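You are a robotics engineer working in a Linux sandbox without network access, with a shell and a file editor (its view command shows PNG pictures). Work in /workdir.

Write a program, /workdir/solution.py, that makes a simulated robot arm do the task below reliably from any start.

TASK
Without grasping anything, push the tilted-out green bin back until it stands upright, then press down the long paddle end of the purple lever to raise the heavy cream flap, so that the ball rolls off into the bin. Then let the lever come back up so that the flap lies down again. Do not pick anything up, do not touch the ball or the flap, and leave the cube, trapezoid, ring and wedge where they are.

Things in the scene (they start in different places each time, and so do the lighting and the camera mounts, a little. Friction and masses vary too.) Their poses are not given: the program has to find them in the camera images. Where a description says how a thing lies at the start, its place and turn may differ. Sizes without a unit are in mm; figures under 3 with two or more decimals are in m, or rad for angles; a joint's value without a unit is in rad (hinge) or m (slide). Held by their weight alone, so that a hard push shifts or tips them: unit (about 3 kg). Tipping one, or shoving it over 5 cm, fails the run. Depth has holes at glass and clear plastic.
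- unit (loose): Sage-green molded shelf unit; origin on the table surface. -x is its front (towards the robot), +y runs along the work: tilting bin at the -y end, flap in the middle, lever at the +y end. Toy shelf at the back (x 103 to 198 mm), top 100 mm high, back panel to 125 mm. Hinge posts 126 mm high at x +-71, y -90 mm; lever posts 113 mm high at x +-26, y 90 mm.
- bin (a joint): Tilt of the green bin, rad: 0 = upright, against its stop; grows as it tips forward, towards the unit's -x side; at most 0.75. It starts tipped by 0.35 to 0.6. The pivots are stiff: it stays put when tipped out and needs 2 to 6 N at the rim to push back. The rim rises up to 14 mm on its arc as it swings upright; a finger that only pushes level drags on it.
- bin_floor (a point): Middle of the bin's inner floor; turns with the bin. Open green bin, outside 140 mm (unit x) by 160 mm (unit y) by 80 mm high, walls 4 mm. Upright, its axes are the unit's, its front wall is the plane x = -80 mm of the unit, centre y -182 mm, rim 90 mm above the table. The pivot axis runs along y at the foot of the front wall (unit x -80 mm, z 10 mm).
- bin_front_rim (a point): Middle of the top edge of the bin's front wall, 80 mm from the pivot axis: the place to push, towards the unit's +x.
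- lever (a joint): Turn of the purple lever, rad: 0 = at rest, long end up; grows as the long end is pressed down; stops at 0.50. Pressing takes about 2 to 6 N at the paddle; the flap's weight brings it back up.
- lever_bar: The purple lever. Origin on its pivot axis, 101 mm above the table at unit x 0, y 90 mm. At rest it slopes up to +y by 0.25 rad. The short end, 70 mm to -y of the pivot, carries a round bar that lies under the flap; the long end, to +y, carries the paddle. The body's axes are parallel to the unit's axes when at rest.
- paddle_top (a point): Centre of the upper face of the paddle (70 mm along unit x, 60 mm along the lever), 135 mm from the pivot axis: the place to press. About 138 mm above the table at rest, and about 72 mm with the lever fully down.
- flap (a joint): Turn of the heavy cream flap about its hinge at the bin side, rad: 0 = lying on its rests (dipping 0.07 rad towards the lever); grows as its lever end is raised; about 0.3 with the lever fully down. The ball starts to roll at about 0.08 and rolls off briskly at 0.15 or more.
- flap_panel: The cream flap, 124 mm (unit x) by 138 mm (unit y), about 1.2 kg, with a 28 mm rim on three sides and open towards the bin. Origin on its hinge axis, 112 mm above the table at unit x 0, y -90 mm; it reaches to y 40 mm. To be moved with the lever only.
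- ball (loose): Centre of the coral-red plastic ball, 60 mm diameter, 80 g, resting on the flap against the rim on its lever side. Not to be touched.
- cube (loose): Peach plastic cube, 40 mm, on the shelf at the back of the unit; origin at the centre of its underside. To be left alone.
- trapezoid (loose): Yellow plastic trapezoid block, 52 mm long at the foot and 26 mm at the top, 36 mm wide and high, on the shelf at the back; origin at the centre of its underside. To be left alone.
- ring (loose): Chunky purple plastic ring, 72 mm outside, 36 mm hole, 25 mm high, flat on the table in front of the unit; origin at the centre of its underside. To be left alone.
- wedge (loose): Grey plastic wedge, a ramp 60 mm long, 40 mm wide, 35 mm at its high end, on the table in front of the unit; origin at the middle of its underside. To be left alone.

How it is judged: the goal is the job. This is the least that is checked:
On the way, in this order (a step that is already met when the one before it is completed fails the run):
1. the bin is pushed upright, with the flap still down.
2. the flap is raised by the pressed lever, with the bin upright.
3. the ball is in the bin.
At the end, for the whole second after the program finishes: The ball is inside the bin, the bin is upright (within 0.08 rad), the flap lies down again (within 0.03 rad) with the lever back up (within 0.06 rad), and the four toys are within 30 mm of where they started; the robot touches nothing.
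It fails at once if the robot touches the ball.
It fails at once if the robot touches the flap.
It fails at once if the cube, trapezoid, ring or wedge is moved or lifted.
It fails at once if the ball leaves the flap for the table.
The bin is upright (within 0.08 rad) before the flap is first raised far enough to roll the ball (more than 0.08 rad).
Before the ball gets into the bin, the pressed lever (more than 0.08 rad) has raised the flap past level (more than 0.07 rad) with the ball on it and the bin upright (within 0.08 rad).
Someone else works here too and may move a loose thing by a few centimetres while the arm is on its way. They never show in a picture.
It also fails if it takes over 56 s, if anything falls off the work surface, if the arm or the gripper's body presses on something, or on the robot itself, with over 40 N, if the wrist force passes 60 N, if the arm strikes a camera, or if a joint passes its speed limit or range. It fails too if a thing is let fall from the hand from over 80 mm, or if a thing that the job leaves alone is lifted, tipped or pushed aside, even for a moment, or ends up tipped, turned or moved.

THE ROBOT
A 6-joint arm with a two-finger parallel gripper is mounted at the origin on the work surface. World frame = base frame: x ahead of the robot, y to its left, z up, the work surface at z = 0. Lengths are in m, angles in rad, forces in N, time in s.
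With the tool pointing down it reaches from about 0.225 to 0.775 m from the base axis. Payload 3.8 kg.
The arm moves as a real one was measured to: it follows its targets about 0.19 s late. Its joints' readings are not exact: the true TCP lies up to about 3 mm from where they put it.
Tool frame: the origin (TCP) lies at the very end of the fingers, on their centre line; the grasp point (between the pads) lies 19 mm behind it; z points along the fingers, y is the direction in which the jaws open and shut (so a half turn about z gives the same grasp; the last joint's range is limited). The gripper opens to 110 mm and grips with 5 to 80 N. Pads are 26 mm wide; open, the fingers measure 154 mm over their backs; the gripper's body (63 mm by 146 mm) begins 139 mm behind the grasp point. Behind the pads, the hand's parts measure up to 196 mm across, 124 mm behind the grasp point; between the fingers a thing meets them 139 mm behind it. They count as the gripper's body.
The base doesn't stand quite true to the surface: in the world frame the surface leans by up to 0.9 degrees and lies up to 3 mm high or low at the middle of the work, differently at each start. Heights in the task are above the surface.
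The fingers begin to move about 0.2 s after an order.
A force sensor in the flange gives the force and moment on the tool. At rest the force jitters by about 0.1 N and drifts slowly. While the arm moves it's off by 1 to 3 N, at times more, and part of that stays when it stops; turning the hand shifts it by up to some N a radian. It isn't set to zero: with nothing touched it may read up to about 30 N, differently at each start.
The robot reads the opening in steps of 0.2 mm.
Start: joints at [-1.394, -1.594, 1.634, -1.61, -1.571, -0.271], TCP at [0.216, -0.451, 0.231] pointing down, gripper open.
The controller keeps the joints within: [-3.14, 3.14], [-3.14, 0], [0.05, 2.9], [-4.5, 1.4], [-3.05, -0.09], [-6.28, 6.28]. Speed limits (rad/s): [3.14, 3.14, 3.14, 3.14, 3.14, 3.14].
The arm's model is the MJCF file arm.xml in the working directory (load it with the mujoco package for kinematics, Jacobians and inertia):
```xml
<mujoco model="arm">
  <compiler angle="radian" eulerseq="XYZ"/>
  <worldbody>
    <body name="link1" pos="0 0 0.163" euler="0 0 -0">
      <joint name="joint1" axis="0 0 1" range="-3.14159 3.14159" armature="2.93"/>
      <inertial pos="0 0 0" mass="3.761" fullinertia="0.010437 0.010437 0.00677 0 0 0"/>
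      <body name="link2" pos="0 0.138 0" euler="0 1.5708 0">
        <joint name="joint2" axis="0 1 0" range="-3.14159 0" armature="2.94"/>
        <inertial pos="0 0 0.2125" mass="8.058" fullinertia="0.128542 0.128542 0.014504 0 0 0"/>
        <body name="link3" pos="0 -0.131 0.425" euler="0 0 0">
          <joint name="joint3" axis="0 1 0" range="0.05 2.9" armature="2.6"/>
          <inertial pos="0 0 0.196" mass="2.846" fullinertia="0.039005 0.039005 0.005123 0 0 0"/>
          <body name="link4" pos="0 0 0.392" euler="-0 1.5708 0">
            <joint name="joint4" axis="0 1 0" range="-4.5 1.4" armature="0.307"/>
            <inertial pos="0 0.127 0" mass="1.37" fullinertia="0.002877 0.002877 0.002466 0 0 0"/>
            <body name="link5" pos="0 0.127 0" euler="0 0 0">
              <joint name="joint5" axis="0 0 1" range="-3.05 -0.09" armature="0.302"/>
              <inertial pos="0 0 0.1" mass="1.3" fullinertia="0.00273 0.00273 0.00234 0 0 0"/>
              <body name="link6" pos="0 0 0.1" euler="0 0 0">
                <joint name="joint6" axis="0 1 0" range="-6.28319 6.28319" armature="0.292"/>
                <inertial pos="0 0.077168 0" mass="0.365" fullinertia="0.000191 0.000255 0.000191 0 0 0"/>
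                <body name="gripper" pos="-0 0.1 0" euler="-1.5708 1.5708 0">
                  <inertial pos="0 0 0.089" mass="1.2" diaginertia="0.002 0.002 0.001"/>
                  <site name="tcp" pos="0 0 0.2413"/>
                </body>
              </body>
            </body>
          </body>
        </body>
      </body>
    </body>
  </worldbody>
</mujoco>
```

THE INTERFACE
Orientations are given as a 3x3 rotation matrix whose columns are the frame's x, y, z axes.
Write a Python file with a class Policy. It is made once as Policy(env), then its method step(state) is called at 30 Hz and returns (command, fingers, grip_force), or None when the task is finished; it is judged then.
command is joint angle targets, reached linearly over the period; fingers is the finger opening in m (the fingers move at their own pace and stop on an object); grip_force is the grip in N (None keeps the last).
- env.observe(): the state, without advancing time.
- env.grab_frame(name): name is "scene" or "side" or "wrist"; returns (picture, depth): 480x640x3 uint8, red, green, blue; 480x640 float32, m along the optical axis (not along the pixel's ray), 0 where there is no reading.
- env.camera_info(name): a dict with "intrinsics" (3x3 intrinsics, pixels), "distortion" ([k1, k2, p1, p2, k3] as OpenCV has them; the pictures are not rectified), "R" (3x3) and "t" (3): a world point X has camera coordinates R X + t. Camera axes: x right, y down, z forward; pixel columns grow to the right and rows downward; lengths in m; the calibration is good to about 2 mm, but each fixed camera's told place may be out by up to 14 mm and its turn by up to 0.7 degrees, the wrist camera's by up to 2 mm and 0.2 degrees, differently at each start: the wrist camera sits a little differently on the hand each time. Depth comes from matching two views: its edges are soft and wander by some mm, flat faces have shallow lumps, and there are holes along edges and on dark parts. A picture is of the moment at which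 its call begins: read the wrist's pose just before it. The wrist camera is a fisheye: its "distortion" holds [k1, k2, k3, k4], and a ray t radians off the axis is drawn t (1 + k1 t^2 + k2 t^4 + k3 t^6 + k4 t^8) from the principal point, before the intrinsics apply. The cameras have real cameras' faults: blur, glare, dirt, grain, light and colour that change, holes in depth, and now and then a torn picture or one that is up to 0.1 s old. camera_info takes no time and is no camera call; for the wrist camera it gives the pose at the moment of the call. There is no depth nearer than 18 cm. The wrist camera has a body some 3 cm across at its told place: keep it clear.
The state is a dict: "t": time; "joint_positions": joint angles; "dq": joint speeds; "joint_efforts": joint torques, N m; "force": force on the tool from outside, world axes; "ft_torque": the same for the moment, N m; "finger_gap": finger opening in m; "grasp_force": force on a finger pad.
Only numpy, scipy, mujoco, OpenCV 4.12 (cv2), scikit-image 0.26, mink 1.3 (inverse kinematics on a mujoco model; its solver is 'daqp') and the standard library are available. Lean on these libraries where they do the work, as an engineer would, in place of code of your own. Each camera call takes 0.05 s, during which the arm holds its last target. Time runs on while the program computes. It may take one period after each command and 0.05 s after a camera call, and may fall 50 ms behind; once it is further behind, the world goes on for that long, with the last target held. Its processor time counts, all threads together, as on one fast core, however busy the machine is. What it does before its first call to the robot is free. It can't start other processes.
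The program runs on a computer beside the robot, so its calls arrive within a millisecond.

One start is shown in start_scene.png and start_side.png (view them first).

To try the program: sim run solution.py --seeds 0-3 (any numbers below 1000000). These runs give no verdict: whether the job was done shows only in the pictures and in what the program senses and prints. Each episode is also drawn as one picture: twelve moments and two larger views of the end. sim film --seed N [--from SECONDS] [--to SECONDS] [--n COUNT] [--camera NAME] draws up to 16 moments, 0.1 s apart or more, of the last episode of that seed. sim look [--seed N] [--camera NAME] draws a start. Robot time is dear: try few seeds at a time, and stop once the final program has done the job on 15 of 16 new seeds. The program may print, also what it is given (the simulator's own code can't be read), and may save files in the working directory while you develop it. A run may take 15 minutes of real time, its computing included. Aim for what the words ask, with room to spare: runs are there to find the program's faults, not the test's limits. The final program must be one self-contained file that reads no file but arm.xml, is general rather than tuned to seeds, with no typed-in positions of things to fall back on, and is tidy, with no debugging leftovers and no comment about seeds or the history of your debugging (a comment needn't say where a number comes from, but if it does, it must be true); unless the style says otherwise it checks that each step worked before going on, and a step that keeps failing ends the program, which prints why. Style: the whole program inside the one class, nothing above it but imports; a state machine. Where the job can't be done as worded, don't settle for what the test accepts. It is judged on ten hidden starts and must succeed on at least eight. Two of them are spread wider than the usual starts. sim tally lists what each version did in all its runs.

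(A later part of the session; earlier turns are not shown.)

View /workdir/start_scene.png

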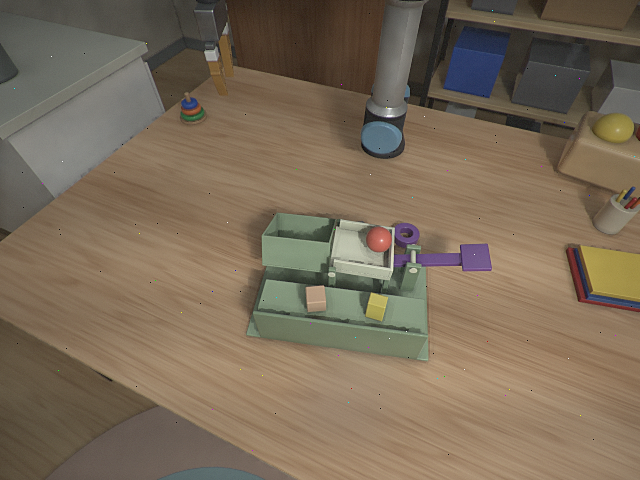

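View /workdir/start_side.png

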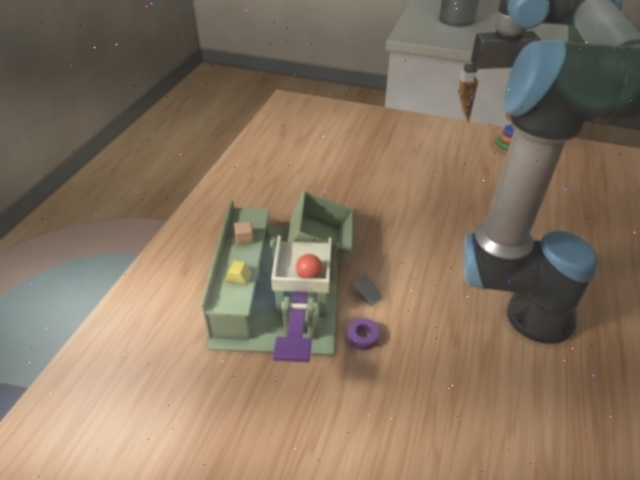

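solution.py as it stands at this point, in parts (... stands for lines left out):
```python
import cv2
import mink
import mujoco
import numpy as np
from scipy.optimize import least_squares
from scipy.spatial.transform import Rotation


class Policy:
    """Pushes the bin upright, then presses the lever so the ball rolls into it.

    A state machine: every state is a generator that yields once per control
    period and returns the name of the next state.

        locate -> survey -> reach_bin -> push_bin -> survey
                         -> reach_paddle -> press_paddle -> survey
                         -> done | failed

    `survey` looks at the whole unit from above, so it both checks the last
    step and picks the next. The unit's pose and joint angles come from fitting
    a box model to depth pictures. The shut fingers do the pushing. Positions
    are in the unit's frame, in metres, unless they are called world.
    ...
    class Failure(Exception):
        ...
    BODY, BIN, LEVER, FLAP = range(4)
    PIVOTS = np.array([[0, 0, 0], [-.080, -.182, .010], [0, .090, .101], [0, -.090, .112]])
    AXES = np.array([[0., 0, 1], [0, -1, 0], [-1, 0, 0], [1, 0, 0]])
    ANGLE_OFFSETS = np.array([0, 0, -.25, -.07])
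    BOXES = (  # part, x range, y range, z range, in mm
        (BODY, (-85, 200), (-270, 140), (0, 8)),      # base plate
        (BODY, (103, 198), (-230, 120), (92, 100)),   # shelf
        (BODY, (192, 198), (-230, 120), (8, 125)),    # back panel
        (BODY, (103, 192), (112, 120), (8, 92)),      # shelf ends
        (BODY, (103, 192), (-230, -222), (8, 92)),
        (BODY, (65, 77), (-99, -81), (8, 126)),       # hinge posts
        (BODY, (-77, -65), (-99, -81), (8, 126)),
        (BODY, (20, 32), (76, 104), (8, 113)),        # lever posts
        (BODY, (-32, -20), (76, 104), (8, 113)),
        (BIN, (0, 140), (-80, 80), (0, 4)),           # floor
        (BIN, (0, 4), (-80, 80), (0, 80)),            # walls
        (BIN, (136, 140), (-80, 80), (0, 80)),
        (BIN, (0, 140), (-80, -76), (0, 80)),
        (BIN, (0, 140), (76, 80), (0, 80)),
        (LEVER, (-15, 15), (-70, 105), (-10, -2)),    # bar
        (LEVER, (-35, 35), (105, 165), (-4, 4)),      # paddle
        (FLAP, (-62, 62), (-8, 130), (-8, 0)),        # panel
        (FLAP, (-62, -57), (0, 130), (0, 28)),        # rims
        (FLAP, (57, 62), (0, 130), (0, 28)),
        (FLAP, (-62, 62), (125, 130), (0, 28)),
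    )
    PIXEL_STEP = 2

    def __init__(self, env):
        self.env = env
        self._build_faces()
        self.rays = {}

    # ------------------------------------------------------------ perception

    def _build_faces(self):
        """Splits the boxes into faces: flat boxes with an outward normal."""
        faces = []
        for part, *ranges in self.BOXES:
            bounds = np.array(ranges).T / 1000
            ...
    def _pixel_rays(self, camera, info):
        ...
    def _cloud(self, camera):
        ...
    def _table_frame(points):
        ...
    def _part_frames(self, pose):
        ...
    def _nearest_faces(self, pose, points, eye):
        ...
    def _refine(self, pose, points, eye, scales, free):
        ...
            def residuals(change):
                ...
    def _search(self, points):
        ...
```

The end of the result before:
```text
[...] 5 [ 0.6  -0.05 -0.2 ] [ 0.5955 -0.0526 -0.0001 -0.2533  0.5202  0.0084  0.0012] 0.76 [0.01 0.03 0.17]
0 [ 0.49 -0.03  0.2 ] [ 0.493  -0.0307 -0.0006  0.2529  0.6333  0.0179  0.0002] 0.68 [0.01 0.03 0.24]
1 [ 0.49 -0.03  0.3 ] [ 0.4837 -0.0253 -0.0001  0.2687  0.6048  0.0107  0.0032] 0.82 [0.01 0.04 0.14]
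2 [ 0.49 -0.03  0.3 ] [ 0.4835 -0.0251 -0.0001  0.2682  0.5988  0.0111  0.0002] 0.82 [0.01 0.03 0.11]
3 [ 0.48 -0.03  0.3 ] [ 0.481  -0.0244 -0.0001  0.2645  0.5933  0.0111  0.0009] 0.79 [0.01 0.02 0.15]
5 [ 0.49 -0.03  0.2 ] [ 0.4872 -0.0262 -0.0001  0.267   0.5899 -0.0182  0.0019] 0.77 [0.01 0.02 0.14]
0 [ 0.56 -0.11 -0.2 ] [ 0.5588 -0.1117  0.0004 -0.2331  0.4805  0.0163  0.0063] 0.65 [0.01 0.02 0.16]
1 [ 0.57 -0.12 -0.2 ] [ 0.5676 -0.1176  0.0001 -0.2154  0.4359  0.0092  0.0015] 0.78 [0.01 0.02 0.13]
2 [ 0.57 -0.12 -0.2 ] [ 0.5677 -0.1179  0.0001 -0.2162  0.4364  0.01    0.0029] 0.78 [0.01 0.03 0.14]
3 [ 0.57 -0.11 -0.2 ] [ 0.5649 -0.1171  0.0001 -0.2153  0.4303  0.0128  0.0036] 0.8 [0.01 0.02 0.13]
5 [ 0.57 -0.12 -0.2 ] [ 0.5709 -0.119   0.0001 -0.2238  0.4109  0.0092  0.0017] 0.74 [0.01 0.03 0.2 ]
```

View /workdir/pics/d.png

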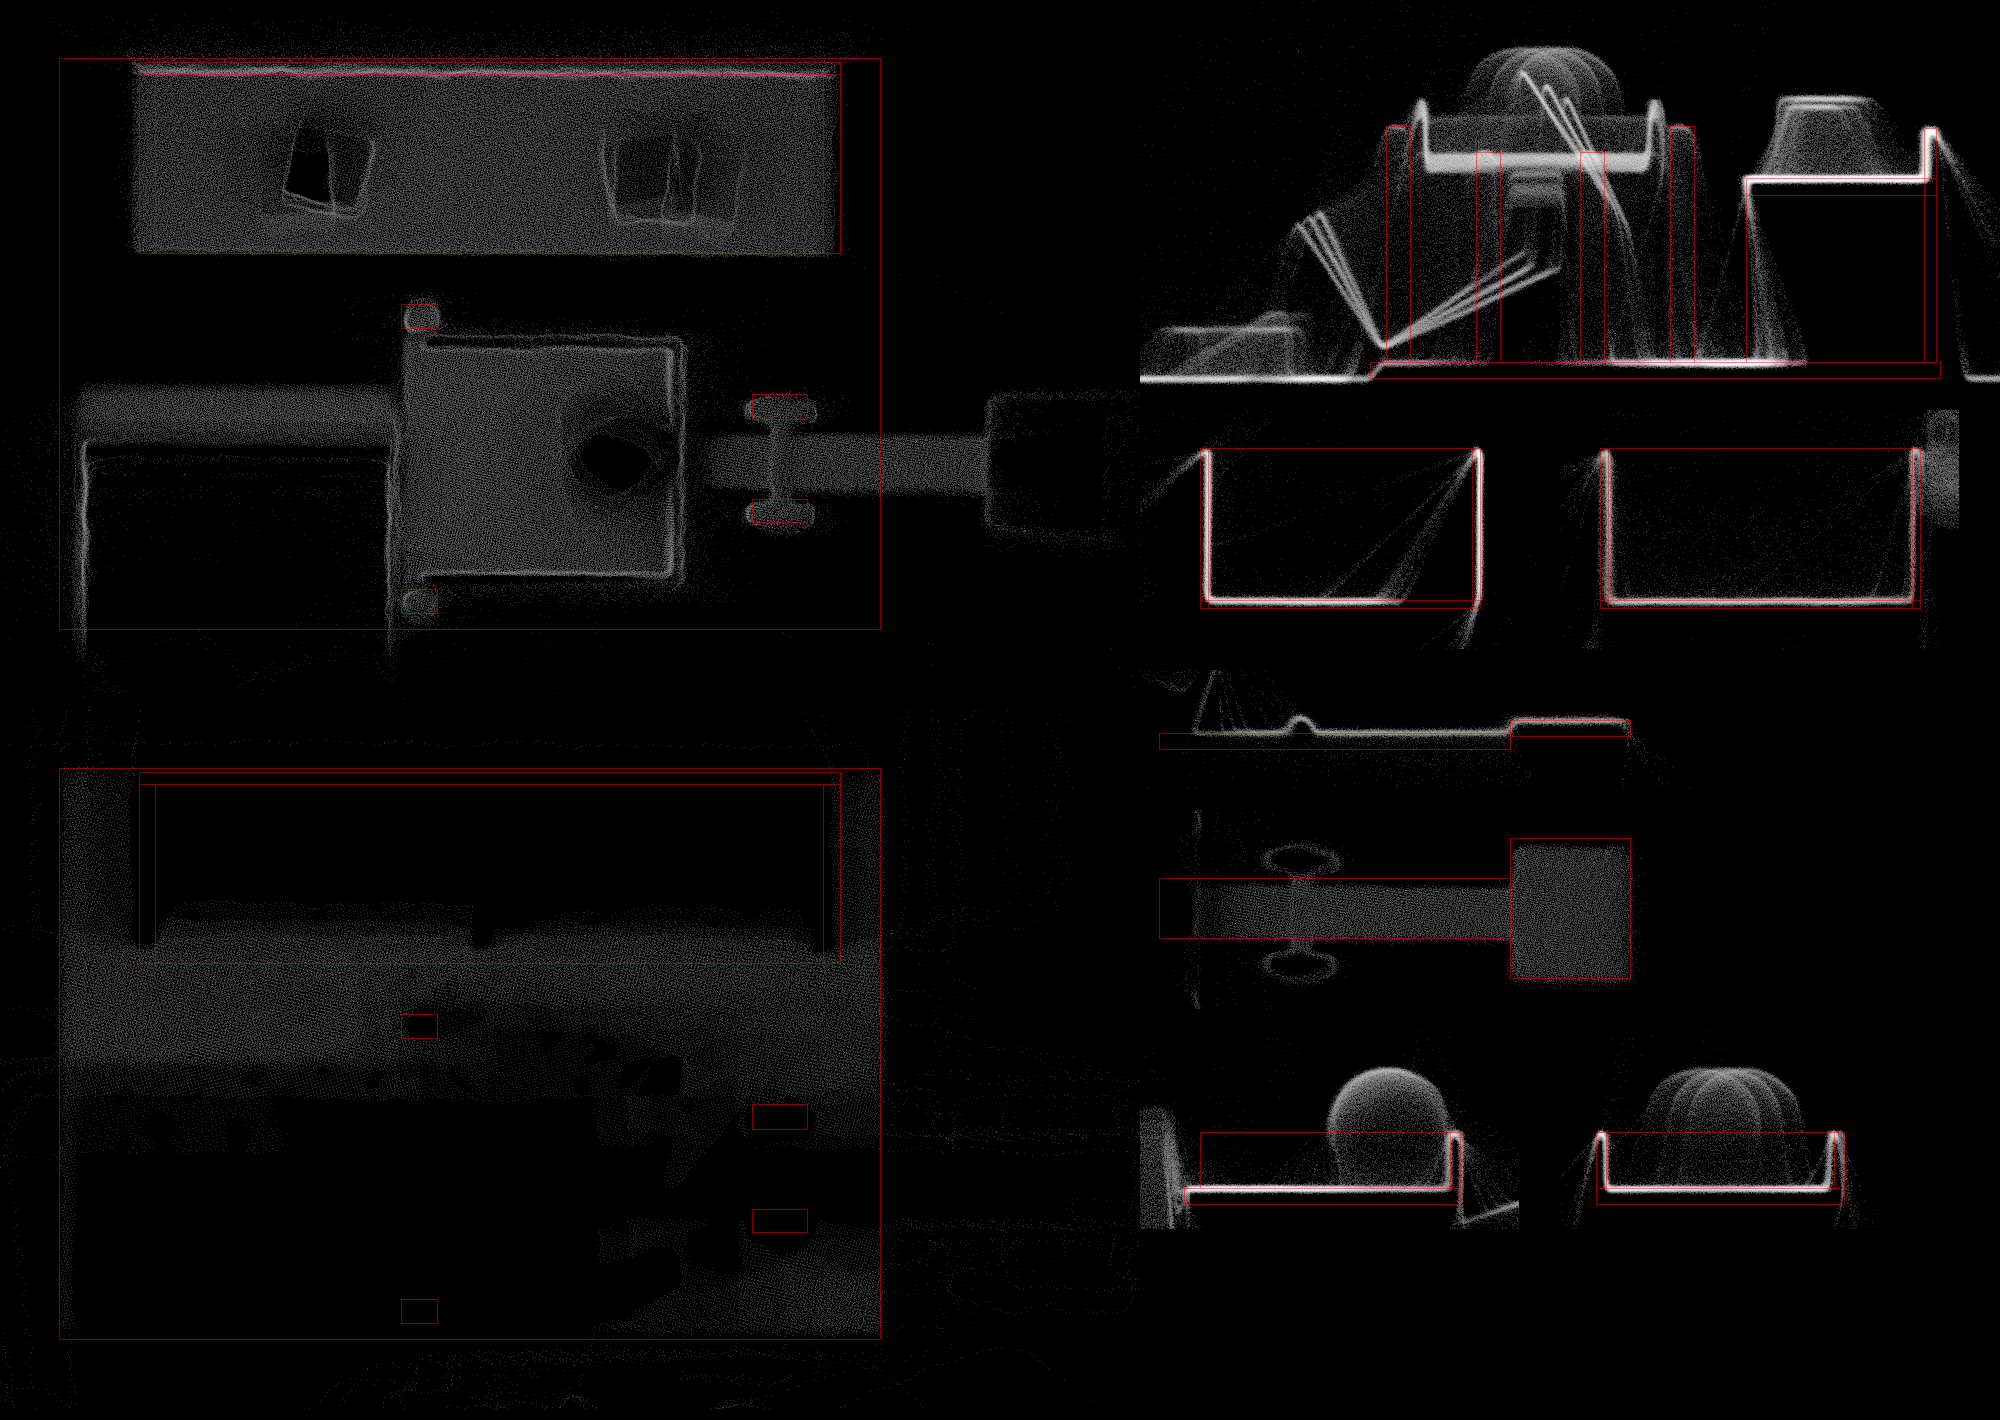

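```bash
cd /workdir; python - <<'E'
s=open('solution.py').read()
s=s.replace("import cv2\n","from collections import deque\n\nimport cv2\n",1)
a=s.index("    PIXEL_STEP = 2");b=s.index("    # ------------------------------------------------------------ perception")
s=s[:a]+'''    BIN_HEIGHT = .080
    PADDLE_TOP = np.array([0, .135, .004])  # in the lever's frame

    RATE = 30
    PIXEL_STEP = 2
    MAX_TRIES = 3
    TIME_LIMIT = 54.

    # The tool points down with the wrist camera on the unit's +x side.
    TOOL_IN_UNIT = np.diag([-1., 1, -1])
    SURVEY_POINT = np.array([-.090, -.110, .250])
    TRAVEL_HEIGHT = .215     # clears the ball and the tipped bin
    FINGER_HALF_WIDTH = .013
    RIM_OVERLAP = .018       # how far the fingertips reach below the bin's rim
    STANDOFF = .025          # gap to the rim or paddle for the last look
    PRESS_ANGLE = .43        # the lever stops at 0.50
    ROLL_TIME = 1.5

    # What a survey accepts, in rad.
    BIN_UPRIGHT = .04
    LEVER_UP = .05
    FLAP_DOWN = .025

    # Forces, in N.
    BUMP_FORCE = 8.          # ends a descent through free space
    MAX_PUSH_FORCE = 13.     # ends any push or press
    STOP_FORCE_RISE = 3.5    # rise over the pivots' friction that marks the bin's stop
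    PADDLE_FORCE = 1.        # least load that shows the paddle is under the fingers

    def __init__(self, env):
        self.env = env
        model = mujoco.MjModel.from_xml_path("arm.xml")
        self.arm = mink.Configuration(model)  # holds the commanded joint angles
        self.tcp_task = mink.FrameTask("tcp", "site", position_cost=1., orientation_cost=.3)
        self._build_faces()
        self.rays = {}

        self.pose = None  # last fit of the unit, see _part_frames
        self.unit_turn = self.unit_origin = None  # the unit's frame in the world
        self.ball_place = None
        self.sensed = None
        self.forces = deque(maxlen=8)
        self.force_zero = np.zeros(3)
        self.tries = {}

        self.states = {
            "locate": self._locate,
            "survey": self._survey,
            "reach_bin": self._reach_bin,
            "push_bin": self._push_bin,
            "reach_paddle": self._reach_paddle,
            "press_paddle": self._press_paddle,
        }
        self.state = "locate"
        self.activity = self._locate()

    def step(self, state):
        if self.sensed is None:
            self.arm.update(np.array(state["joint_positions"]))
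        self.sensed = state
        self.forces.append(np.array(state["force"]))
        while self.state in self.states:
            try:
                if state["t"] > self.TIME_LIMIT:
                    raise self.Failure("out of time")
                next(self.activity)
                return self.arm.q, 0., 10.
            except StopIteration as finished:
                self.state = finished.value
                if self.state in self.states:
                    self.activity = self.states[self.state]()
            except self.Failure as failure:
                print(f"Failed in state {self.state}: {failure}.")
                self.state = "failed"
        return None

    # ---------------------------------------------------------------- states

    def _locate(self):
        """Finds the unit roughly, with a fixed camera."""
        for camera in ("scene", "scene", "side", "scene", "side"):
            if self._fit_unit(camera, min_share=.4):
                return "survey"
            yield from self._hold(.2)
        raise self.Failure("the unit is not to be seen in the fixed cameras")

    def _survey(self):
        """Looks at the unit from above and decides what is left to do."""
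        yield from self._travel(self.SURVEY_POINT)
        for _ in range(self.MAX_TRIES):
            yield from self._look()
            bin_tilt, lever, flap = self.pose[4:]
            print(f"{self.sensed['t']:.1f} s: bin {bin_tilt:.3f}, lever {lever:.3f}, "
                  f"flap {flap:.3f} rad, ball {self.ball_place}")
            if lever > self.LEVER_UP or flap > self.FLAP_DOWN:
                trouble = "the lever is not up with the flap down"
            elif bin_tilt > self.BIN_UPRIGHT:
                self._count_try("pushing the bin upright")
                return "reach_bin"
            elif self.ball_place == "on the flap":
                self._count_try("rolling the ball off the flap")
                return "reach_paddle"
            elif self.ball_place == "in the bin":
                print("Done: the ball is in the upright bin, the lever is up and the flap is down.")
                return "done"
            else:
                trouble = "the ball is neither on the flap nor in the bin"
            yield from self._travel(self.SURVEY_POINT)
        raise self.Failure(trouble)

    def _reach_bin(self):
        """Brings the fingers down in front of the bin's rim."""
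        def start():
            return self._rim_contact(self._rim_lean()) - [self.STANDOFF, 0, 0]

        yield from self._approach(start, "getting in front of the bin")
        return "push_bin"

    def _push_bin(self):
        """Follows the rim's arc, slowly at the end, until the bin meets its stop."""
        fast, slow, slow_zone, overtravel = .035, .005, .008, .006
        contact_lean = self._rim_lean()
        lean = contact_lean + self.STANDOFF
        loads = deque(maxlen=self.RATE)
        self._zero_force()
        while lean > -overtravel:
            lean -= np.clip(slow + 3 * (lean - slow_zone), slow, fast) / self.RATE
            on_arc = min(lean, contact_lean)
            self._command(self._rim_contact(on_arc) - [lean - on_arc, 0, 0])
            yield
            loads.append(-self._force()[0])
            at_stop = lean < slow_zone and loads[-1] > np.median(loads) + self.STOP_FORCE_RISE
            if at_stop or np.linalg.norm(self._force()) > self.MAX_PUSH_FORCE:
                break
        yield from self._move(self._tcp() - [.015, 0, 0], min_time=.3)
        return "survey"

    def _reach_paddle(self):
        """Brings the fingers to just above the paddle."""
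        def start():
            return self._paddle_contact(0) + [0, 0, self.STANDOFF]

        yield from self._approach(start, "getting above the paddle")
        return "press_paddle"

    def _press_paddle(self):
        """Presses the paddle along its arc, waits for the ball and eases it back up."""
        self._zero_force()
        angle = 0
        if (yield from self._move(self._paddle_contact(0), self.MAX_PUSH_FORCE, min_time=.7)):
            for angle in self.PRESS_ANGLE * self._ease(1.6):
                self._command(self._paddle_contact(angle))
                yield
                if np.linalg.norm(self._force()) > self.MAX_PUSH_FORCE:
                    angle = max(0, angle - .1)
                    yield from self._move(self._paddle_contact(angle), min_time=.2)
                    break
            yield from self._hold(self.ROLL_TIME)
            if self._force()[2] < self.PADDLE_FORCE:
                print("The paddle was not felt under the fingers.")
            for back in angle * (1 - self._ease(1.6)):
                self._command(self._paddle_contact(back))
                yield
        return "survey"

    def _count_try(self, job):
        self.tries[job] = self.tries.get(job, 0) + 1
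        if self.tries[job] > self.MAX_TRIES:
            raise self.Failure(f"{job} did not work in {self.MAX_TRIES} tries")

    # -------------------------------------------------------- contact points

    def _rim_lean(self):
        """How far the bin's front rim stands in front of its upright place."""
        return self.BIN_HEIGHT * np.sin(self.pose[4])

    def _rim_contact(self, lean):
        """The TCP at which the fingers' edge touches a rim that leans out by `lean`."""
        height = np.sqrt(self.BIN_HEIGHT ** 2 - lean ** 2)
        return self.PIVOTS[self.BIN] + [-lean - self.FINGER_HALF_WIDTH, 0, height - self.RIM_OVERLAP]

    def _paddle_contact(self, angle):
        """The middle of the paddle's upper face at a lever angle."""
        turn = Rotation.from_rotvec(self.AXES[self.LEVER] * (angle + self.ANGLE_OFFSETS[self.LEVER]))
        return self.PIVOTS[self.LEVER] + turn.apply(self.PADDLE_TOP)

    # ---------------------------------------------------------------- motion

    def _tool_pose(self):
        return self.arm.get_transform_frame_to_world("tcp", "site")

    def _tcp(self):
        """The commanded TCP."""
        return (self._tool_pose().translation() - self.unit_origin) @ self.unit_turn

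    def _zero_force(self):
        self.force_zero = np.mean(self.forces, 0)

    def _force(self):
        """The smoothed force on the tool since the last zeroing."""
        return (np.mean(list(self.forces)[-3:], 0) - self.force_zero) @ self.unit_turn

    def _command(self, point, world_turn=None):
        """Sets the joint targets that put the TCP at `point`."""
        if world_turn is None:
            world_turn = mink.SO3.from_matrix(self.unit_turn @ self.TOOL_IN_UNIT)
        target = self.unit_origin + self.unit_turn @ point
        self.tcp_task.set_target(mink.SE3.from_rotation_and_translation(world_turn, target))
        before = self.arm.q
        for _ in range(2):
            velocity = mink.solve_ik(self.arm, [self.tcp_task], 1., "daqp", damping=1e-6)
            self.arm.integrate_inplace(velocity, 1.)
        missed = np.linalg.norm(self._tool_pose().translation() - target) > .005
        if missed or np.max(abs(self.arm.q - before)) * self.RATE > 2.5:
            raise self.Failure("the unit lies out of the arm's reach")

    def _ease(self, duration):
        """A minimum-jerk ramp up to 1, one value a control period."""
        u = np.linspace(0, 1, int(duration * self.RATE) + 1)[1:]
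        return u ** 3 * (10 - 15 * u + 6 * u ** 2)

    def _hold(self, duration):
        for _ in range(round(duration * self.RATE)):
            yield

    def _move(self, goal, force_limit=np.inf, speed=.25, min_time=.5):
        """Moves straight to `goal`, squaring the tool to the unit. False if a force stops it."""
        start, start_turn = self._tcp(), self._tool_pose().rotation()
        swing = mink.SO3.from_matrix(self.unit_turn @ self.TOOL_IN_UNIT).minus(start_turn)
        duration = max(min_time, np.linalg.norm(goal - start) / speed, np.linalg.norm(swing) / .7)
        for u in self._ease(duration):
            self._command(start + u * (goal - start), start_turn.plus(u * swing))
            yield
            if np.linalg.norm(self._force()) > force_limit:
                return False
        return True

    def _travel(self, goal):
        """Rises clear of the unit, crosses over to `goal` and lets the arm settle."""
        here = self._tcp()
        if here[2] < self.TRAVEL_HEIGHT - .005:
            yield from self._move(np.r_[here[:2], self.TRAVEL_HEIGHT], speed=.18)
        yield from self._move(goal, min_time=.7)
        yield from self._hold(.5)

    def _approach(self, start, job):
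        """Comes down on `start()`, looking before and after in case the unit was moved."""
        while True:
            self._count_try(job)
            yield from self._travel(np.r_[start()[:2], self.TRAVEL_HEIGHT])
            yield from self._look()
            if np.linalg.norm((start() - self._tcp())[:2]) > .006:
                yield from self._travel(np.r_[start()[:2], self.TRAVEL_HEIGHT])
            self._zero_force()
            if not (yield from self._move(start(), self.BUMP_FORCE, speed=.1, min_time=.8)):
                print("The fingers met something on the way down.")
                continue
            yield from self._hold(.5)
            yield from self._look()
            if np.linalg.norm(start() - self._tcp()) < .012:
                yield from self._move(start(), min_time=.3)
                yield from self._hold(.4)
                del self.tries[job]
                return
            print("The unit has been moved.")

'''+s[b:]
s+='''
    def _fit_unit(self, camera, min_share):
        """Fits the model to one picture; keeps it if it explains `min_share` of the points."""
        points, colours, eye = self._cloud(camera)
        table = self._table_frame(points)
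        if table is None:
            return False
        table_turn, table_origin = table
        points, eye = (points - table_origin) @ table_turn, (eye - table_origin) @ table_turn

        fits = []
        for guess in [self._search(points)] + ([] if self.pose is None else [self.pose]):
            near = points[(points[:, 2] > .012) & (np.linalg.norm(points[:, :2] - guess[:2], axis=1) < .36)]
            if len(near) < 300:
                continue
            sample = near[np.linspace(0, len(near) - 1, 1800).astype(int)]
            pose = self._refine(guess, sample[::4], eye, (.03, .02, .015, .01, .007), free=5)
            fits.append((self._explained(pose, sample[::4], eye), pose, sample))
        if not fits:
            return False
        _, pose, sample = max(fits, key=lambda fit: fit[0])
        pose = self._refine(pose, sample, eye, (.005, .004, .003, .003, .003), free=7)
        if self._explained(pose, sample, eye) < min_share or not -.1 < pose[4] < .85:
            return False

        turns, origins = self._part_frames(pose)
        self.pose = pose
        self.unit_turn, self.unit_origin = table_turn @ turns[0], table_origin + table_turn @ origins[0]
        self.ball_place = self._find_ball(points, colours, turns, origins)
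        return True

    def _explained(self, pose, points, eye):
        """The share of the points that lie on the model."""
        return np.mean(self._nearest_faces(pose, points, eye)[1] < .004)

    def _find_ball(self, points, colours, turns, origins):
        """Says where the red points are: in the bin, on the flap or in neither."""
        red = points[colours[:, 0] > 1.3 * colours[:, 1]]
        spaces = {"in the bin": (self.BIN, (.008, -.072, .025), (.132, .072, .075)),
                  "on the flap": (self.FLAP, (-.054, 0, .032), (.054, .122, .070))}
        counts = {"not seen": 40}
        for place, (part, lo, hi) in spaces.items():
            local = (red - origins[part]) @ turns[part]
            counts[place] = np.all((local > lo) & (local < hi), axis=1).sum()
        return max(counts, key=counts.get)

    def _look(self):
        """Measures the unit with the wrist camera until two pictures in a row agree."""
        last = None
        for _ in range(7):
            if self._fit_unit("wrist", min_share=.55):
                if last is not None and np.all(abs(self.pose - last)[:5] < (.003, .003, .003, .015, .03)):
                    return
                last = self.pose
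            yield
        raise self.Failure("the wrist camera gives no steady fit of the unit")
'''
open('solution.py','w').write(s)
E
cat > mkdev.sh <<'E'
cat solution.py > dev.py
cat >> dev.py <<'F'

import pickle,os
_P=Policy
class _Env:
    def __init__(s,e): s.e=e; s.fr=[]
    def camera_info(s,n): s.i=s.e.camera_info(n); return s.i
    def grab_frame(s,n):
        f=s.e.grab_frame(n); s.fr.append((s.i,f,n)); return f
class Policy(_P):
    def __init__(s,env):
        super().__init__(_Env(env)); s.log=[]; s.meas=mink.Configuration(s.arm.model); s.fits=[]
    def _explained(s,*a):
        s.ex=super()._explained(*a); return s.ex
    def _fit_unit(s,c,min_share):
        s.ex=0;r=super()._fit_unit(c,min_share)
        s.fits.append(f"{s.sensed['t']:.1f} {s.state} {c} {r} {s.ex:.2f} "+' '.join(f'{v:.3f}' for v in (s.pose if s.pose is not None else []))+f' {s.ball_place}'); return r
    def step(s,st):
        r=super().step(st)
        if s.pose is not None:
            s.meas.update(np.array(st['joint_positions']))
            p=(s.meas.get_transform_frame_to_world('tcp','site').translation()-s.unit_origin)@s.unit_turn
            s.log.append((st['t'],s.state,s._tcp(),p,s._force()))
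        if r is None:
            n=f'data/r{int(abs(s.log[0][2][0])*1e5)}.pkl'; print(n)
            pickle.dump((s.log,s.fits,s.env.fr),open(n,'wb'))
        return r
F
E
sh mkdev.sh; sim run dev.py --seeds 0-1 --film
cat > show.py <<'E'
import pickle,sys,numpy as np
np.set_printoptions(suppress=True,linewidth=200)
L,F,_=pickle.load(open(sys.argv[1],'rb'))
print('\n'.join(F))
if len(sys.argv)>2:
  for l in L[::int(sys.argv[2])]:
    if l[1] in('push_bin','press_paddle'): print(round(l[0],2),l[1],(l[2]*1e3).round(1),(l[3]*1e3).round(1),l[4].round(1))
E
for f in data/r*; do python show.py $f 3; done
```

```text
seed 0: ran (27.34 s, 0.29 s of it while the program computed)
  peaks (forces smoothed over 0.04 s; joint_speed as a share of its limit): {'wrist_N': 8.22, 'joint_speed': 0.31}
  printed:
    2.3 s: bin 0.513, lever 0.010, flap 0.004 rad, ball on the flap
    12.6 s: bin 0.002, lever 0.009, flap 0.004 rad, ball on the flap
    25.9 s: bin 0.002, lever 0.009, flap 0.002 rad, ball in the bin
    Done: the ball is in the upright bin, the lever is up and the flap is down.
    data/r24607.pkl
seed 1: ran (28.0 s, 0.45 s of it while the program computed)
  peaks (forces smoothed over 0.04 s; joint_speed as a share of its limit): {'wrist_N': 6.41, 'joint_speed': 0.33}
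  printed:
    2.7 s: bin 0.597, lever 0.011, flap 0.004 rad, ball on the flap
    13.2 s: bin 0.002, lever 0.010, flap 0.003 rad, ball on the flap
    26.6 s: bin 0.001, lever 0.009, flap 0.002 rad, ball in the bin
    Done: the ball is in the upright bin, the lever is up and the flap is down.
    data/r37529.pkl
seed 0 drawn, picture: /workdir/pics/film_11_0.png
seed 1 drawn, picture: /workdir/pics/film_11_1.png
2 run
0.0 locate scene True 0.65 0.583 -0.056 -0.000 -0.280 0.516 0.006 0.006 on the flap
2.1 survey wrist True 0.78 0.591 -0.051 -0.000 -0.254 0.508 0.010 0.002 on the flap
2.3 survey wrist True 0.79 0.592 -0.052 -0.000 -0.256 0.513 0.010 0.004 on the flap
3.5 reach_bin wrist True 0.80 0.589 -0.050 -0.000 -0.254 0.500 0.013 -0.000 on the flap
3.6 reach_bin wrist True 0.80 0.590 -0.050 -0.000 -0.253 0.505 0.010 0.002 on the flap
5.7 reach_bin wrist True 0.87 0.588 -0.050 -0.000 -0.249 0.503 0.010 -0.077 not seen
5.8 reach_bin wrist True 0.88 0.589 -0.050 -0.000 -0.249 0.504 0.010 -0.155 not seen
12.5 survey wrist True 0.79 0.592 -0.052 -0.000 -0.257 0.000 0.012 0.001 on the flap
12.6 survey wrist True 0.78 0.592 -0.052 -0.000 -0.255 0.002 0.009 0.004 on the flap
14.5 reach_paddle wrist True 0.72 0.596 -0.055 0.000 -0.263 -0.001 0.010 0.002 on the flap
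14.6 reach_paddle wrist True 0.72 0.597 -0.054 -0.000 -0.259 0.002 0.010 0.002 on the flap
17.2 reach_paddle wrist True 0.72 0.596 -0.055 -0.000 -0.266 -0.002 0.011 -0.003 on the flap
17.3 reach_paddle wrist True 0.71 0.596 -0.055 -0.000 -0.262 -0.001 0.009 -0.001 on the flap
25.8 survey wrist True 0.80 0.591 -0.052 -0.000 -0.254 0.003 0.012 0.001 in the bin
25.9 survey wrist True 0.80 0.591 -0.052 -0.000 -0.254 0.002 0.009 0.002 in the bin
6.56 push_bin [-155.5 -182.    62.1] [-156.6 -182.    62.1] [ 0.   0.1 -0.1]
6.66 push_bin [-152.  -182.    62.1] [-156.4 -182.    62.1] [-0.3  0.3  0.2]
6.76 push_bin [-148.5 -182.    62.1] [-154.8 -182.    62.1] [-0.2  0.2  0.3]
6.86 push_bin [-145.  -182.    62.1] [-152.1 -182.    62.1] [-0.4  0.1  0.1]
6.96 push_bin [-141.5 -182.    62.1] [-148.9 -182.    62.1] [-0.5  0.1  0.4]
7.06 push_bin [-138.  -182.    62.1] [-145.5 -182.    62.1] [-0.2  0.1  0. ]
7.16 push_bin [-134.5 -182.    62.1] [-142.1 -182.    62.1] [-0.6  0.3  0.4]
7.26 push_bin [-131.  -182.    62.4] [-138.5 -182.    62.1] [-0.3  0.2  0.1]
7.36 push_bin [-127.5 -182.    64.2] [-135.1 -182.    62.1] [-0.2  0.1 -0.1]
7.46 push_bin [-124.  -182.    65.8] [-131.7 -182.    62.8] [-1.1  0.1 -0.2]
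7.56 push_bin [-120.5 -182.    67.1] [-128.2 -182.    64.1] [-1.2  0.3  0.6]
7.66 push_bin [-117.  -182.    68.3] [-124.7 -182.1   65.5] [-1.2  0.2  0.2]
7.76 push_bin [-113.5 -182.    69.3] [-121.1 -182.    66.9] [-1.1  0.2  0.3]
7.86 push_bin [-110.  -182.    70.2] [-117.6 -182.1   68. ] [-0.8 -0.   0.2]
7.96 push_bin [-107.1 -182.    70.8] [-114.1 -182.1   69.1] [-0.8 -0.   0.2]
8.06 push_bin [-105.  -182.    71.1] [-110.7 -182.1   70. ] [-0.7 -0.3 -0.1]
8.16 push_bin [-103.5 -182.    71.3] [-107.9 -182.    70.5] [-0.7  0.   0.2]
8.26 push_bin [-102.3 -182.    71.5] [-105.7 -182.    70.9] [-0.4 -0.   0.4]
8.36 push_bin [-101.5 -182.    71.5] [-104.  -182.    71.2] [-0.5 -0.5  0.2]
8.46 push_bin [-100.9 -182.    71.6] [-102.8 -182.    71.4] [-0.6 -0.2  0.2]
8.56 push_bin [-100.4 -182.    71.7] [-101.9 -182.    71.5] [-0.5 -0.   0.1]
8.66 push_bin [ -99.9 -182.    71.7] [-101.1 -182.    71.6] [-0.5 -0.2 -0.2]
8.76 push_bin [ -99.4 -182.    71.7] [-100.6 -182.    71.6] [-0.5  0.1  0.1]
8.86 push_bin [ -98.9 -182.    71.8] [-100.1 -182.    71.6] [-0.5 -0.  -0.1]
8.96 push_bin [ -98.4 -182.    71.8] [ -99.5 -182.    71.7] [-0.5 -0.1  0.2]
9.06 push_bin [ -97.9 -182.    71.8] [ -99.1 -182.    71.7] [-0.7 -0.1  0.2]
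9.16 push_bin [ -97.4 -182.    71.9] [ -98.5 -182.    71.8] [-0.7 -0.   0.2]
9.26 push_bin [ -96.9 -182.    71.9] [ -98.  -182.    71.8] [-0.8 -0.4  0.1]
9.36 push_bin [ -96.4 -182.    71.9] [ -97.5 -182.    71.9] [-0.5  0.   0. ]
9.46 push_bin [ -95.9 -182.    71.9] [ -97.  -182.    71.9] [-0.7 -0.   0.1]
9.56 push_bin [ -95.4 -182.    72. ] [ -96.5 -182.    71.9] [-0.4 -0.  -0. ]
9.66 push_bin [ -94.9 -182.    72. ] [ -96.1 -182.    71.9] [-0.4 -0.2  0.2]
9.76 push_bin [ -94.4 -182.    72. ] [ -95.5 -182.    72. ] [-0.5 -0.2 -0. ]
9.86 push_bin [ -93.9 -182.    72. ] [ -95. -182.   72.] [-0.6 -0.3 -0.1]
9.96 push_bin [ -93.4 -182.    72. ] [ -94.5 -182.    72. ] [-0.4 -0.4  0.1]
10.06 push_bin [ -92.9 -182.    72. ] [ -94.1 -182.    72. ] [-0.5 -0.   0.1]
10.16 push_bin [ -92.4 -182.    72. ] [ -93.7 -182.    71.9] [-2.3  0.1  1.2]
10.26 push_bin [ -93.4 -182.    72. ] [ -93.6 -182.    71.9] [-6.4  0.4  3.6]
10.36 push_bin [-101.3 -182.    72. ] [ -93.5 -182.1   71.8] [-7.1 -0.4  3.8]
10.46 push_bin [-107.1 -182.    72. ] [ -95.5 -182.1   72. ] [ 0.4 -0.1  0. ]
18.01 press_paddle [  0.  219.8 163.3] [  0.  219.8 163.3] [-0.  -0.1  0.1]
18.11 press_paddle [ -0.  219.8 162. ] [ -0.  219.8 163.2] [0.1 0.  0. ]
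18.21 press_paddle [ -0.  219.8 158. ] [  0.  219.8 163. ] [-0.  -0.1  0.1]
18.31 press_paddle [ -0.  219.8 151.9] [  0.1 219.9 161.4] [-0.  -0.3  0.3]
18.41 press_paddle [ -0.  219.8 145.4] [  0.1 219.9 157.6] [ 0.1 -0.1  0.7]
18.51 press_paddle [ -0.  219.8 140.6] [  0.1 219.9 152.3] [0.1 0.1 0.4]
18.61 press_paddle [ -0.  219.8 138.5] [  0.  219.8 146.6] [-0.2  0.1  0.3]
18.71 press_paddle [  0.  219.8 138.3] [ -0.  219.8 142.2] [-0.1  0.2 -0. ]
18.81 press_paddle [ -0.  219.9 138. ] [ -0.  219.8 139.8] [ 0.   0.1 -0. ]
18.91 press_paddle [ -0.  220.2 136.9] [ -0.  219.8 138.7] [ 0.1 -0.  -0.2]
19.01 press_paddle [ -0.  220.8 134.7] [  0.  219.9 138. ] [ 0.2 -0.3  0.1]
19.11 press_paddle [ -0.  221.7 131.2] [  0.  220.3 136.7] [ 0.3 -0.4  0.3]
19.21 press_paddle [ -0.  222.6 126.4] [  0.2 220.8 134.8] [-0.8 -0.8  3.5]
19.31 press_paddle [ -0.  223.6 120.7] [  0.1 221.6 131.5] [-1.3 -0.9  3.8]
19.41 press_paddle [ -0.  224.4 114.2] [  0.1 222.5 127. ] [-1.2 -0.8  3.5]
19.51 press_paddle [ -0.  224.9 107.5] [  0.1 223.5 121.5] [-1.2 -0.5  3.9]
19.61 press_paddle [ -0.  225.1 100.8] [  0.2 224.3 115.4] [-0.9  0.1  4. ]
19.71 press_paddle [ -0.  224.9  94.7] [  0.2 224.8 108.9] [-1.3  0.3  4. ]
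19.81 press_paddle [ -0.  224.6  89.5] [  0.1 225.  102.4] [-1.1  0.2  3.9]
19.91 press_paddle [ -0.  224.2  85.5] [  0.1 225.   96.4] [-1.1  0.2  3.6]
20.01 press_paddle [ -0.  223.8  82.8] [  0.1 224.7  91.2] [-0.8  0.2  3.6]
20.11 press_paddle [ -0.  223.6  81.3] [  0.2 224.4  87.2] [-0.4  0.2  3.7]
20.21 press_paddle [ -0.  223.5  80.8] [  0.2 224.   84.2] [-0.2  0.1  3.6]
20.31 press_paddle [  0.  223.5  80.8] [  0.1 223.8  82.5] [-0.3  0.1  3.3]
20.41 press_paddle [  0.  223.5  80.8] [  0.2 223.7  81.6] [-0.2 -0.1  3.4]
20.51 press_paddle [  0.  223.5  80.8] [  0.2 223.6  81.3] [0.  0.1 3.4]
20.61 press_paddle [  0.  223.5  80.8] [  0.2 223.6  81.2] [ 0.  -0.1  3.5]
20.71 press_paddle [  0.  223.5  80.8] [  0.1 223.6  81.1] [ 0.  -0.1  3.3]
20.81 press_paddle [  0.  223.5  80.8] [  0.1 223.6  81.1] [-0.2 -0.1  3.2]
20.91 press_paddle [  0.  223.5  80.8] [  0.2 223.6  81.1] [ 0.  -0.1  3.5]
21.01 press_paddle [  0.  223.5  80.8] [  0.2 223.6  81.2] [-0.1 -0.1  3.4]
21.11 press_paddle [  0.  223.5  80.8] [  0.2 223.6  81.1] [-0.1 -0.1  3.5]
21.21 press_paddle [  0.  223.5  80.8] [  0.1 223.6  81.1] [-0.3 -0.1  3.5]
21.31 press_paddle [  0.  223.5  80.8] [  0.2 223.6  81.1] [-0.2 -0.1  3.3]
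21.41 press_paddle [  0.  223.5  80.8] [  0.2 223.6  81.1] [-0.2 -0.   3.7]
21.51 press_paddle [  0.  223.5  80.8] [  0.2 223.6  81.2] [-0.2  0.   3.6]
21.61 press_paddle [  0.  223.5  80.8] [  0.2 223.6  81.1] [-0.1 -0.1  3.4]
21.71 press_paddle [  0.  223.5  80.8] [  0.2 223.6  81.2] [-0.1 -0.1  3.3]
21.81 press_paddle [ -0.  223.5  80.8] [  0.2 223.6  81.2] [-0.2 -0.3  3.4]
21.91 press_paddle [ -0.  223.6  81.1] [  0.2 223.6  81.2] [-0.  -0.1  3.3]
22.01 press_paddle [ -0.  223.7  82.2] [  0.1 223.7  81.2] [-0.1  0.1  3.4]
22.11 press_paddle [ -0.  224.   84.5] [  0.1 223.7  81.6] [0.  0.1 2.6]
22.21 press_paddle [ -0.  224.4  88.1] [  0.1 223.9  82.7] [0.  0.3 2.3]
22.31 press_paddle [ -0.  224.8  92.9] [  0.1 224.2  84.9] [-0.3  0.4  2.2]
22.41 press_paddle [ -0.  225.   98.7] [  0.1 224.5  88.3] [0.  0.8 2.1]
22.51 press_paddle [ -0.  225.  105.2] [  0.1 224.8  92.9] [-0.2  0.7  2.2]
22.61 press_paddle [ -0.  224.6 112. ] [  0.1 225.   98.5] [-0.6  0.4  2.4]
22.71 press_paddle [ -0.  223.9 118.6] [  0.2 224.9 104.7] [-0.2  0.2  2.4]
22.81 press_paddle [ -0.  223.  124.6] [  0.2 224.6 111.2] [-0.4  0.1  2.7]
22.91 press_paddle [ -0.  222.  129.7] [  0.2 224.  117.6] [-0.4  0.4  2.8]
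23.01 press_paddle [ -0.  221.1 133.6] [  0.2 223.1 123.6] [-0.7 -0.1  2.8]
23.11 press_paddle [ -0.  220.4 136.3] [  0.2 222.1 128.6] [-0.2 -0.7  2.8]
23.21 press_paddle [ -0.  220.  137.7] [  0.2 221.2 132.7] [-0.5 -0.4  2.2]
23.31 press_paddle [ -0.  219.8 138.2] [  0.2 220.6 135.5] [-0.5 -0.6  2.3]
0.0 locate scene True 0.67 0.493 -0.030 -0.001 0.253 0.630 0.019 0.003 on the flap
2.5 survey wrist True 0.80 0.483 -0.024 -0.000 0.269 0.599 0.011 0.002 on the flap
2.7 survey wrist True 0.79 0.483 -0.024 -0.000 0.267 0.597 0.011 0.004 on the flap
4.0 reach_bin wrist True 0.79 0.481 -0.023 0.000 0.268 0.589 0.011 -0.000 on the flap
4.1 reach_bin wrist True 0.79 0.481 -0.023 0.000 0.268 0.587 0.013 0.001 on the flap
6.2 reach_bin wrist True 0.85 0.480 -0.023 -0.000 0.271 0.589 0.014 -0.031 not seen
6.2 reach_bin wrist True 0.85 0.480 -0.023 -0.000 0.271 0.590 0.014 -0.115 not seen
13.1 survey wrist True 0.78 0.483 -0.023 -0.000 0.271 0.001 0.010 0.001 on the flap
13.2 survey wrist True 0.79 0.483 -0.024 -0.000 0.269 0.002 0.010 0.003 on the flap
15.2 reach_paddle wrist True 0.73 0.489 -0.023 -0.000 0.265 -0.000 0.010 0.002 on the flap
15.3 reach_paddle wrist True 0.73 0.489 -0.023 -0.000 0.266 0.000 0.010 0.001 on the flap
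17.8 reach_paddle wrist True 0.72 0.489 -0.024 -0.000 0.262 -0.005 0.011 -0.001 on the flap
17.9 reach_paddle wrist True 0.72 0.489 -0.024 -0.000 0.263 -0.003 0.011 -0.000 on the flap
26.5 survey wrist True 0.81 0.483 -0.024 -0.000 0.270 0.001 0.009 0.001 in the bin
26.6 survey wrist True 0.81 0.483 -0.024 -0.000 0.269 0.001 0.009 0.002 in the bin
7.03 push_bin [-160.2 -182.    58.5] [-162.5 -182.    58.5] [ 0.2 -0.   0.1]
7.13 push_bin [-156.7 -182.    58.5] [-162.  -182.    58.5] [-0.3  0.1  0.1]
7.23 push_bin [-153.2 -182.    58.5] [-159.9 -182.    58.4] [-0.4 -0.2 -0.2]
7.33 push_bin [-149.7 -182.    58.5] [-156.9 -182.    58.5] [-0.4 -0.2 -0.3]
7.43 push_bin [-146.2 -182.    58.5] [-153.7 -182.    58.5] [-0.2 -0.2  0.1]
7.53 push_bin [-142.7 -182.    58.5] [-150.2 -182.    58.5] [-0.3 -0.1 -0.1]
7.63 push_bin [-139.2 -182.    58.5] [-146.8 -182.    58.5] [-0.2  0.1 -0.3]
7.73 push_bin [-135.7 -182.    59.7] [-143.3 -182.    58.5] [-0.1 -0.4 -0. ]
7.83 push_bin [-132.2 -182.    61.7] [-139.8 -181.9   58.7] [-0.3 -0.1  0.2]
7.93 push_bin [-128.7 -182.    63.6] [-136.4 -182.    59.9] [-1.3 -0.1 -0.1]
8.03 push_bin [-125.2 -182.    65.2] [-132.9 -182.1   61.6] [-1.2 -0.1  0.7]
8.13 push_bin [-121.7 -182.    66.7] [-129.4 -182.1   63.3] [-1.2  0.1  0.3]
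8.23 push_bin [-118.2 -182.    67.9] [-125.9 -182.1   64.9] [-0.8  0.  -0.2]
8.33 push_bin [-114.7 -182.    69. ] [-122.4 -182.1   66.3] [-1.  -0.4 -0.1]
8.43 push_bin [-111.2 -182.    69.9] [-118.8 -182.1   67.6] [-0.7 -0.2 -0.1]
8.53 push_bin [-108.  -182.    70.6] [-115.3 -182.1   68.7] [-0.6 -0.3 -0.3]
8.63 push_bin [-105.6 -182.    71. ] [-111.9 -182.    69.7] [-0.8  0.1 -0.4]
8.73 push_bin [-103.9 -182.    71.2] [-108.9 -182.1   70.3] [-0.5 -0.1 -0.5]
8.83 push_bin [-102.7 -182.    71.4] [-106.4 -182.    70.8] [-0.4 -0.2 -0.3]
8.93 push_bin [-101.8 -182.    71.5] [-104.5 -182.    71.1] [-0.6 -0.1 -0.2]
9.03 push_bin [-101.1 -182.    71.6] [-103.1 -182.    71.3] [-0.3 -0.4 -0.3]
9.13 push_bin [-100.6 -182.    71.6] [-102.1 -182.    71.5] [-0.5 -0.1 -0.4]
9.23 push_bin [-100.1 -182.    71.7] [-101.4 -182.    71.6] [-0.4 -0.2 -0.2]
9.33 push_bin [ -99.6 -182.    71.7] [-100.8 -182.    71.6] [-0.2 -0.1 -0.2]
9.43 push_bin [ -99.1 -182.    71.8] [-100.2 -182.    71.7] [-0.2 -0.2 -0.3]
9.53 push_bin [ -98.6 -182.    71.8] [ -99.7 -182.    71.7] [-0.4 -0.1 -0.3]
9.63 push_bin [ -98.1 -182.    71.8] [ -99.2 -182.    71.8] [-0.1 -0.2 -0.2]
9.73 push_bin [ -97.6 -182.    71.9] [ -98.7 -182.    71.8] [-0.3 -0.  -0.1]
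9.83 push_bin [ -97.1 -182.    71.9] [ -98.2 -182.    71.8] [-0.4 -0.1  0.1]
9.93 push_bin [ -96.6 -182.    71.9] [ -97.7 -182.    71.8] [-0.4 -0.1 -0.2]
10.03 push_bin [ -96.1 -182.    71.9] [ -97.2 -182.    71.9] [-0.5 -0.1 -0.4]
10.13 push_bin [ -95.6 -182.    72. ] [ -96.7 -182.    71.9] [-0.5 -0.  -0.4]
10.23 push_bin [ -95.1 -182.    72. ] [ -96.2 -182.    71.9] [-0.3 -0.3  0.1]
10.33 push_bin [ -94.6 -182.    72. ] [ -95.7 -182.    71.9] [-0.2 -0.3 -0.4]
10.43 push_bin [ -94.1 -182.    72. ] [ -95.2 -182.    71.9] [-0.2 -0.2 -0.1]
10.53 push_bin [ -93.6 -182.    72. ] [ -94.7 -182.    71.9] [-0.2 -0.2 -0.3]
10.63 push_bin [ -93.1 -182.    72. ] [ -94.2 -182.    72. ] [-0.1 -0.2 -0.4]
10.73 push_bin [ -92.6 -182.    72. ] [ -93.9 -182.    72. ] [-1.6  0.   0.4]
10.83 push_bin [ -93.6 -182.    72. ] [ -93.7 -182.    71.9] [-5.2  0.5  2. ]
10.93 push_bin [-101.5 -182.    72. ] [ -93.7 -182.2   71.9] [-5.4 -0.1  2. ]
11.03 push_bin [-107.3 -182.    72. ] [ -95.7 -182.    71.9] [ 0.5 -0.3 -0.1]
18.73 press_paddle [ -0.  219.8 163.3] [ -0.  219.8 163.3] [ 0.1 -0.2 -0.2]
18.83 press_paddle [ -0.  219.8 162. ] [ -0.  219.8 163.3] [-0.1  0.1 -0. ]
18.93 press_paddle [ -0.  219.8 158. ] [  0.  219.8 162.9] [ 0.  -0.3  0.3]
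19.03 press_paddle [ -0.  219.8 151.9] [  0.1 219.8 161.3] [-0.1 -0.3  0.3]
19.13 press_paddle [ -0.  219.8 145.4] [  0.1 219.8 157.6] [ 0.  -0.2  0.1]
19.23 press_paddle [ -0.  219.8 140.6] [  0.1 219.8 152.3] [-0.  -0.5  0.1]
19.33 press_paddle [ -0.  219.8 138.5] [  0.  219.8 146.6] [ 0.  -0.4 -0.4]
19.43 press_paddle [  0.  219.8 138.3] [ -0.1 219.9 142.2] [ 0.2 -0.5 -0.5]
19.53 press_paddle [ -0.  219.9 138. ] [ -0.1 219.8 139.8] [-0.  -0.4 -0.2]
19.63 press_paddle [ -0.  220.2 136.9] [ -0.  219.9 138.8] [-0.  -0.3 -0.2]
19.73 press_paddle [ -0.  220.8 134.7] [  0.  219.9 138. ] [-0.2 -0.3  0. ]
19.83 press_paddle [ -0.  221.7 131.2] [  0.  220.3 136.7] [-0.1 -0.7  0.6]
19.93 press_paddle [ -0.  222.6 126.4] [  0.2 220.7 134.7] [-1.1 -0.9  4.2]
20.03 press_paddle [ -0.  223.6 120.7] [  0.2 221.5 131.4] [-1.2 -0.4  4.3]
20.13 press_paddle [ -0.  224.4 114.2] [  0.1 222.5 126.9] [-1.8 -0.1  4.3]
20.23 press_paddle [ -0.  224.9 107.5] [  0.2 223.4 121.4] [-1.5  0.5  4.6]
20.33 press_paddle [ -0.  225.1 100.8] [  0.2 224.2 115.2] [-1.4  0.6  4. ]
20.43 press_paddle [ -0.  224.9  94.7] [  0.2 224.7 108.8] [-1.4  0.6  4. ]
20.53 press_paddle [ -0.  224.6  89.5] [  0.2 225.  102.3] [-1.3  0.7  4.2]
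20.63 press_paddle [ -0.  224.2  85.5] [  0.2 224.9  96.3] [-1.6  0.6  4.1]
20.73 press_paddle [ -0.  223.8  82.8] [  0.1 224.7  91.1] [-1.2  0.6  4.3]
20.83 press_paddle [ -0.  223.6  81.3] [  0.1 224.3  87. ] [-1.2  0.2  3.9]
20.93 press_paddle [ -0.  223.5  80.8] [  0.1 224.   84.1] [-0.9 -0.1  3.4]
21.03 press_paddle [  0.  223.5  80.8] [  0.2 223.7  82.4] [-0.6  0.4  3.6]
21.13 press_paddle [  0.  223.5  80.8] [  0.2 223.6  81.5] [-0.7  0.3  3.7]
21.23 press_paddle [  0.  223.5  80.8] [  0.2 223.6  81.2] [-0.5  0.3  3.7]
21.33 press_paddle [  0.  223.5  80.8] [  0.1 223.6  81.1] [-0.5  0.1  3.6]
21.43 press_paddle [  0.  223.5  80.8] [  0.1 223.6  81. ] [-0.5  0.3  3.7]
21.53 press_paddle [  0.  223.5  80.8] [  0.2 223.6  81. ] [-0.9  0.1  3.8]
21.63 press_paddle [  0.  223.5  80.8] [  0.2 223.6  81. ] [-0.7 -0.   3.7]
21.73 press_paddle [  0.  223.5  80.8] [  0.2 223.6  81. ] [-0.8 -0.   3.8]
21.83 press_paddle [  0.  223.5  80.8] [  0.1 223.6  80.9] [-0.8  0.2  3.9]
21.93 press_paddle [  0.  223.5  80.8] [  0.2 223.6  81. ] [-0.6  0.1  3.7]
22.03 press_paddle [  0.  223.5  80.8] [  0.2 223.6  81. ] [-0.6  0.2  3.7]
22.13 press_paddle [  0.  223.5  80.8] [  0.1 223.6  81. ] [-0.5  0.2  3.8]
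22.23 press_paddle [  0.  223.5  80.8] [  0.1 223.6  81. ] [-0.6  0.   3.9]
22.33 press_paddle [  0.  223.5  80.8] [  0.2 223.5  81. ] [-0.6  0.1  3.8]
22.43 press_paddle [  0.  223.5  80.8] [  0.2 223.6  81. ] [-0.7  0.2  3.7]
22.53 press_paddle [ -0.  223.5  80.8] [  0.1 223.6  81. ] [-0.8  0.3  3.8]
22.63 press_paddle [ -0.  223.6  81.1] [  0.2 223.5  81. ] [-0.8  0.2  3.7]
22.73 press_paddle [ -0.  223.7  82.2] [  0.1 223.6  81.1] [-0.7 -0.1  3.4]
22.83 press_paddle [ -0.  224.   84.5] [  0.  223.7  81.4] [-0.5  0.2  3. ]
22.93 press_paddle [ -0.  224.4  88.1] [  0.1 223.9  82.6] [-0.1  0.4  2.7]
23.03 press_paddle [ -0.  224.8  92.9] [  0.1 224.1  84.8] [-0.5  0.6  2.6]
23.13 press_paddle [ -0.  225.   98.7] [  0.1 224.5  88.2] [-0.5  0.8  2.3]
23.23 press_paddle [ -0.  225.  105.2] [  0.1 224.8  92.8] [-0.1  0.5  2.6]
23.33 press_paddle [ -0.  224.6 112. ] [  0.1 225.   98.4] [-0.6  0.9  2.9]
23.43 press_paddle [ -0.  223.9 118.6] [  0.2 224.9 104.6] [-0.7  0.5  2.9]
23.53 press_paddle [ -0.  223.  124.6] [  0.2 224.5 111.1] [-0.8  0.4  3. ]
23.63 press_paddle [ -0.  222.  129.7] [  0.2 223.9 117.6] [-1.   0.1  2.9]
23.73 press_paddle [ -0.  221.1 133.6] [  0.2 223.  123.5] [-0.8 -0.2  2.8]
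23.83 press_paddle [ -0.  220.4 136.3] [  0.2 222.  128.6] [-0.3 -0.9  3. ]
23.93 press_paddle [ -0.  220.  137.7] [  0.2 221.1 132.6] [-0.5 -0.8  2.7]
24.03 press_paddle [ -0.  219.8 138.2] [  0.2 220.5 135.4] [ 0.1 -0.6  2.7]
```

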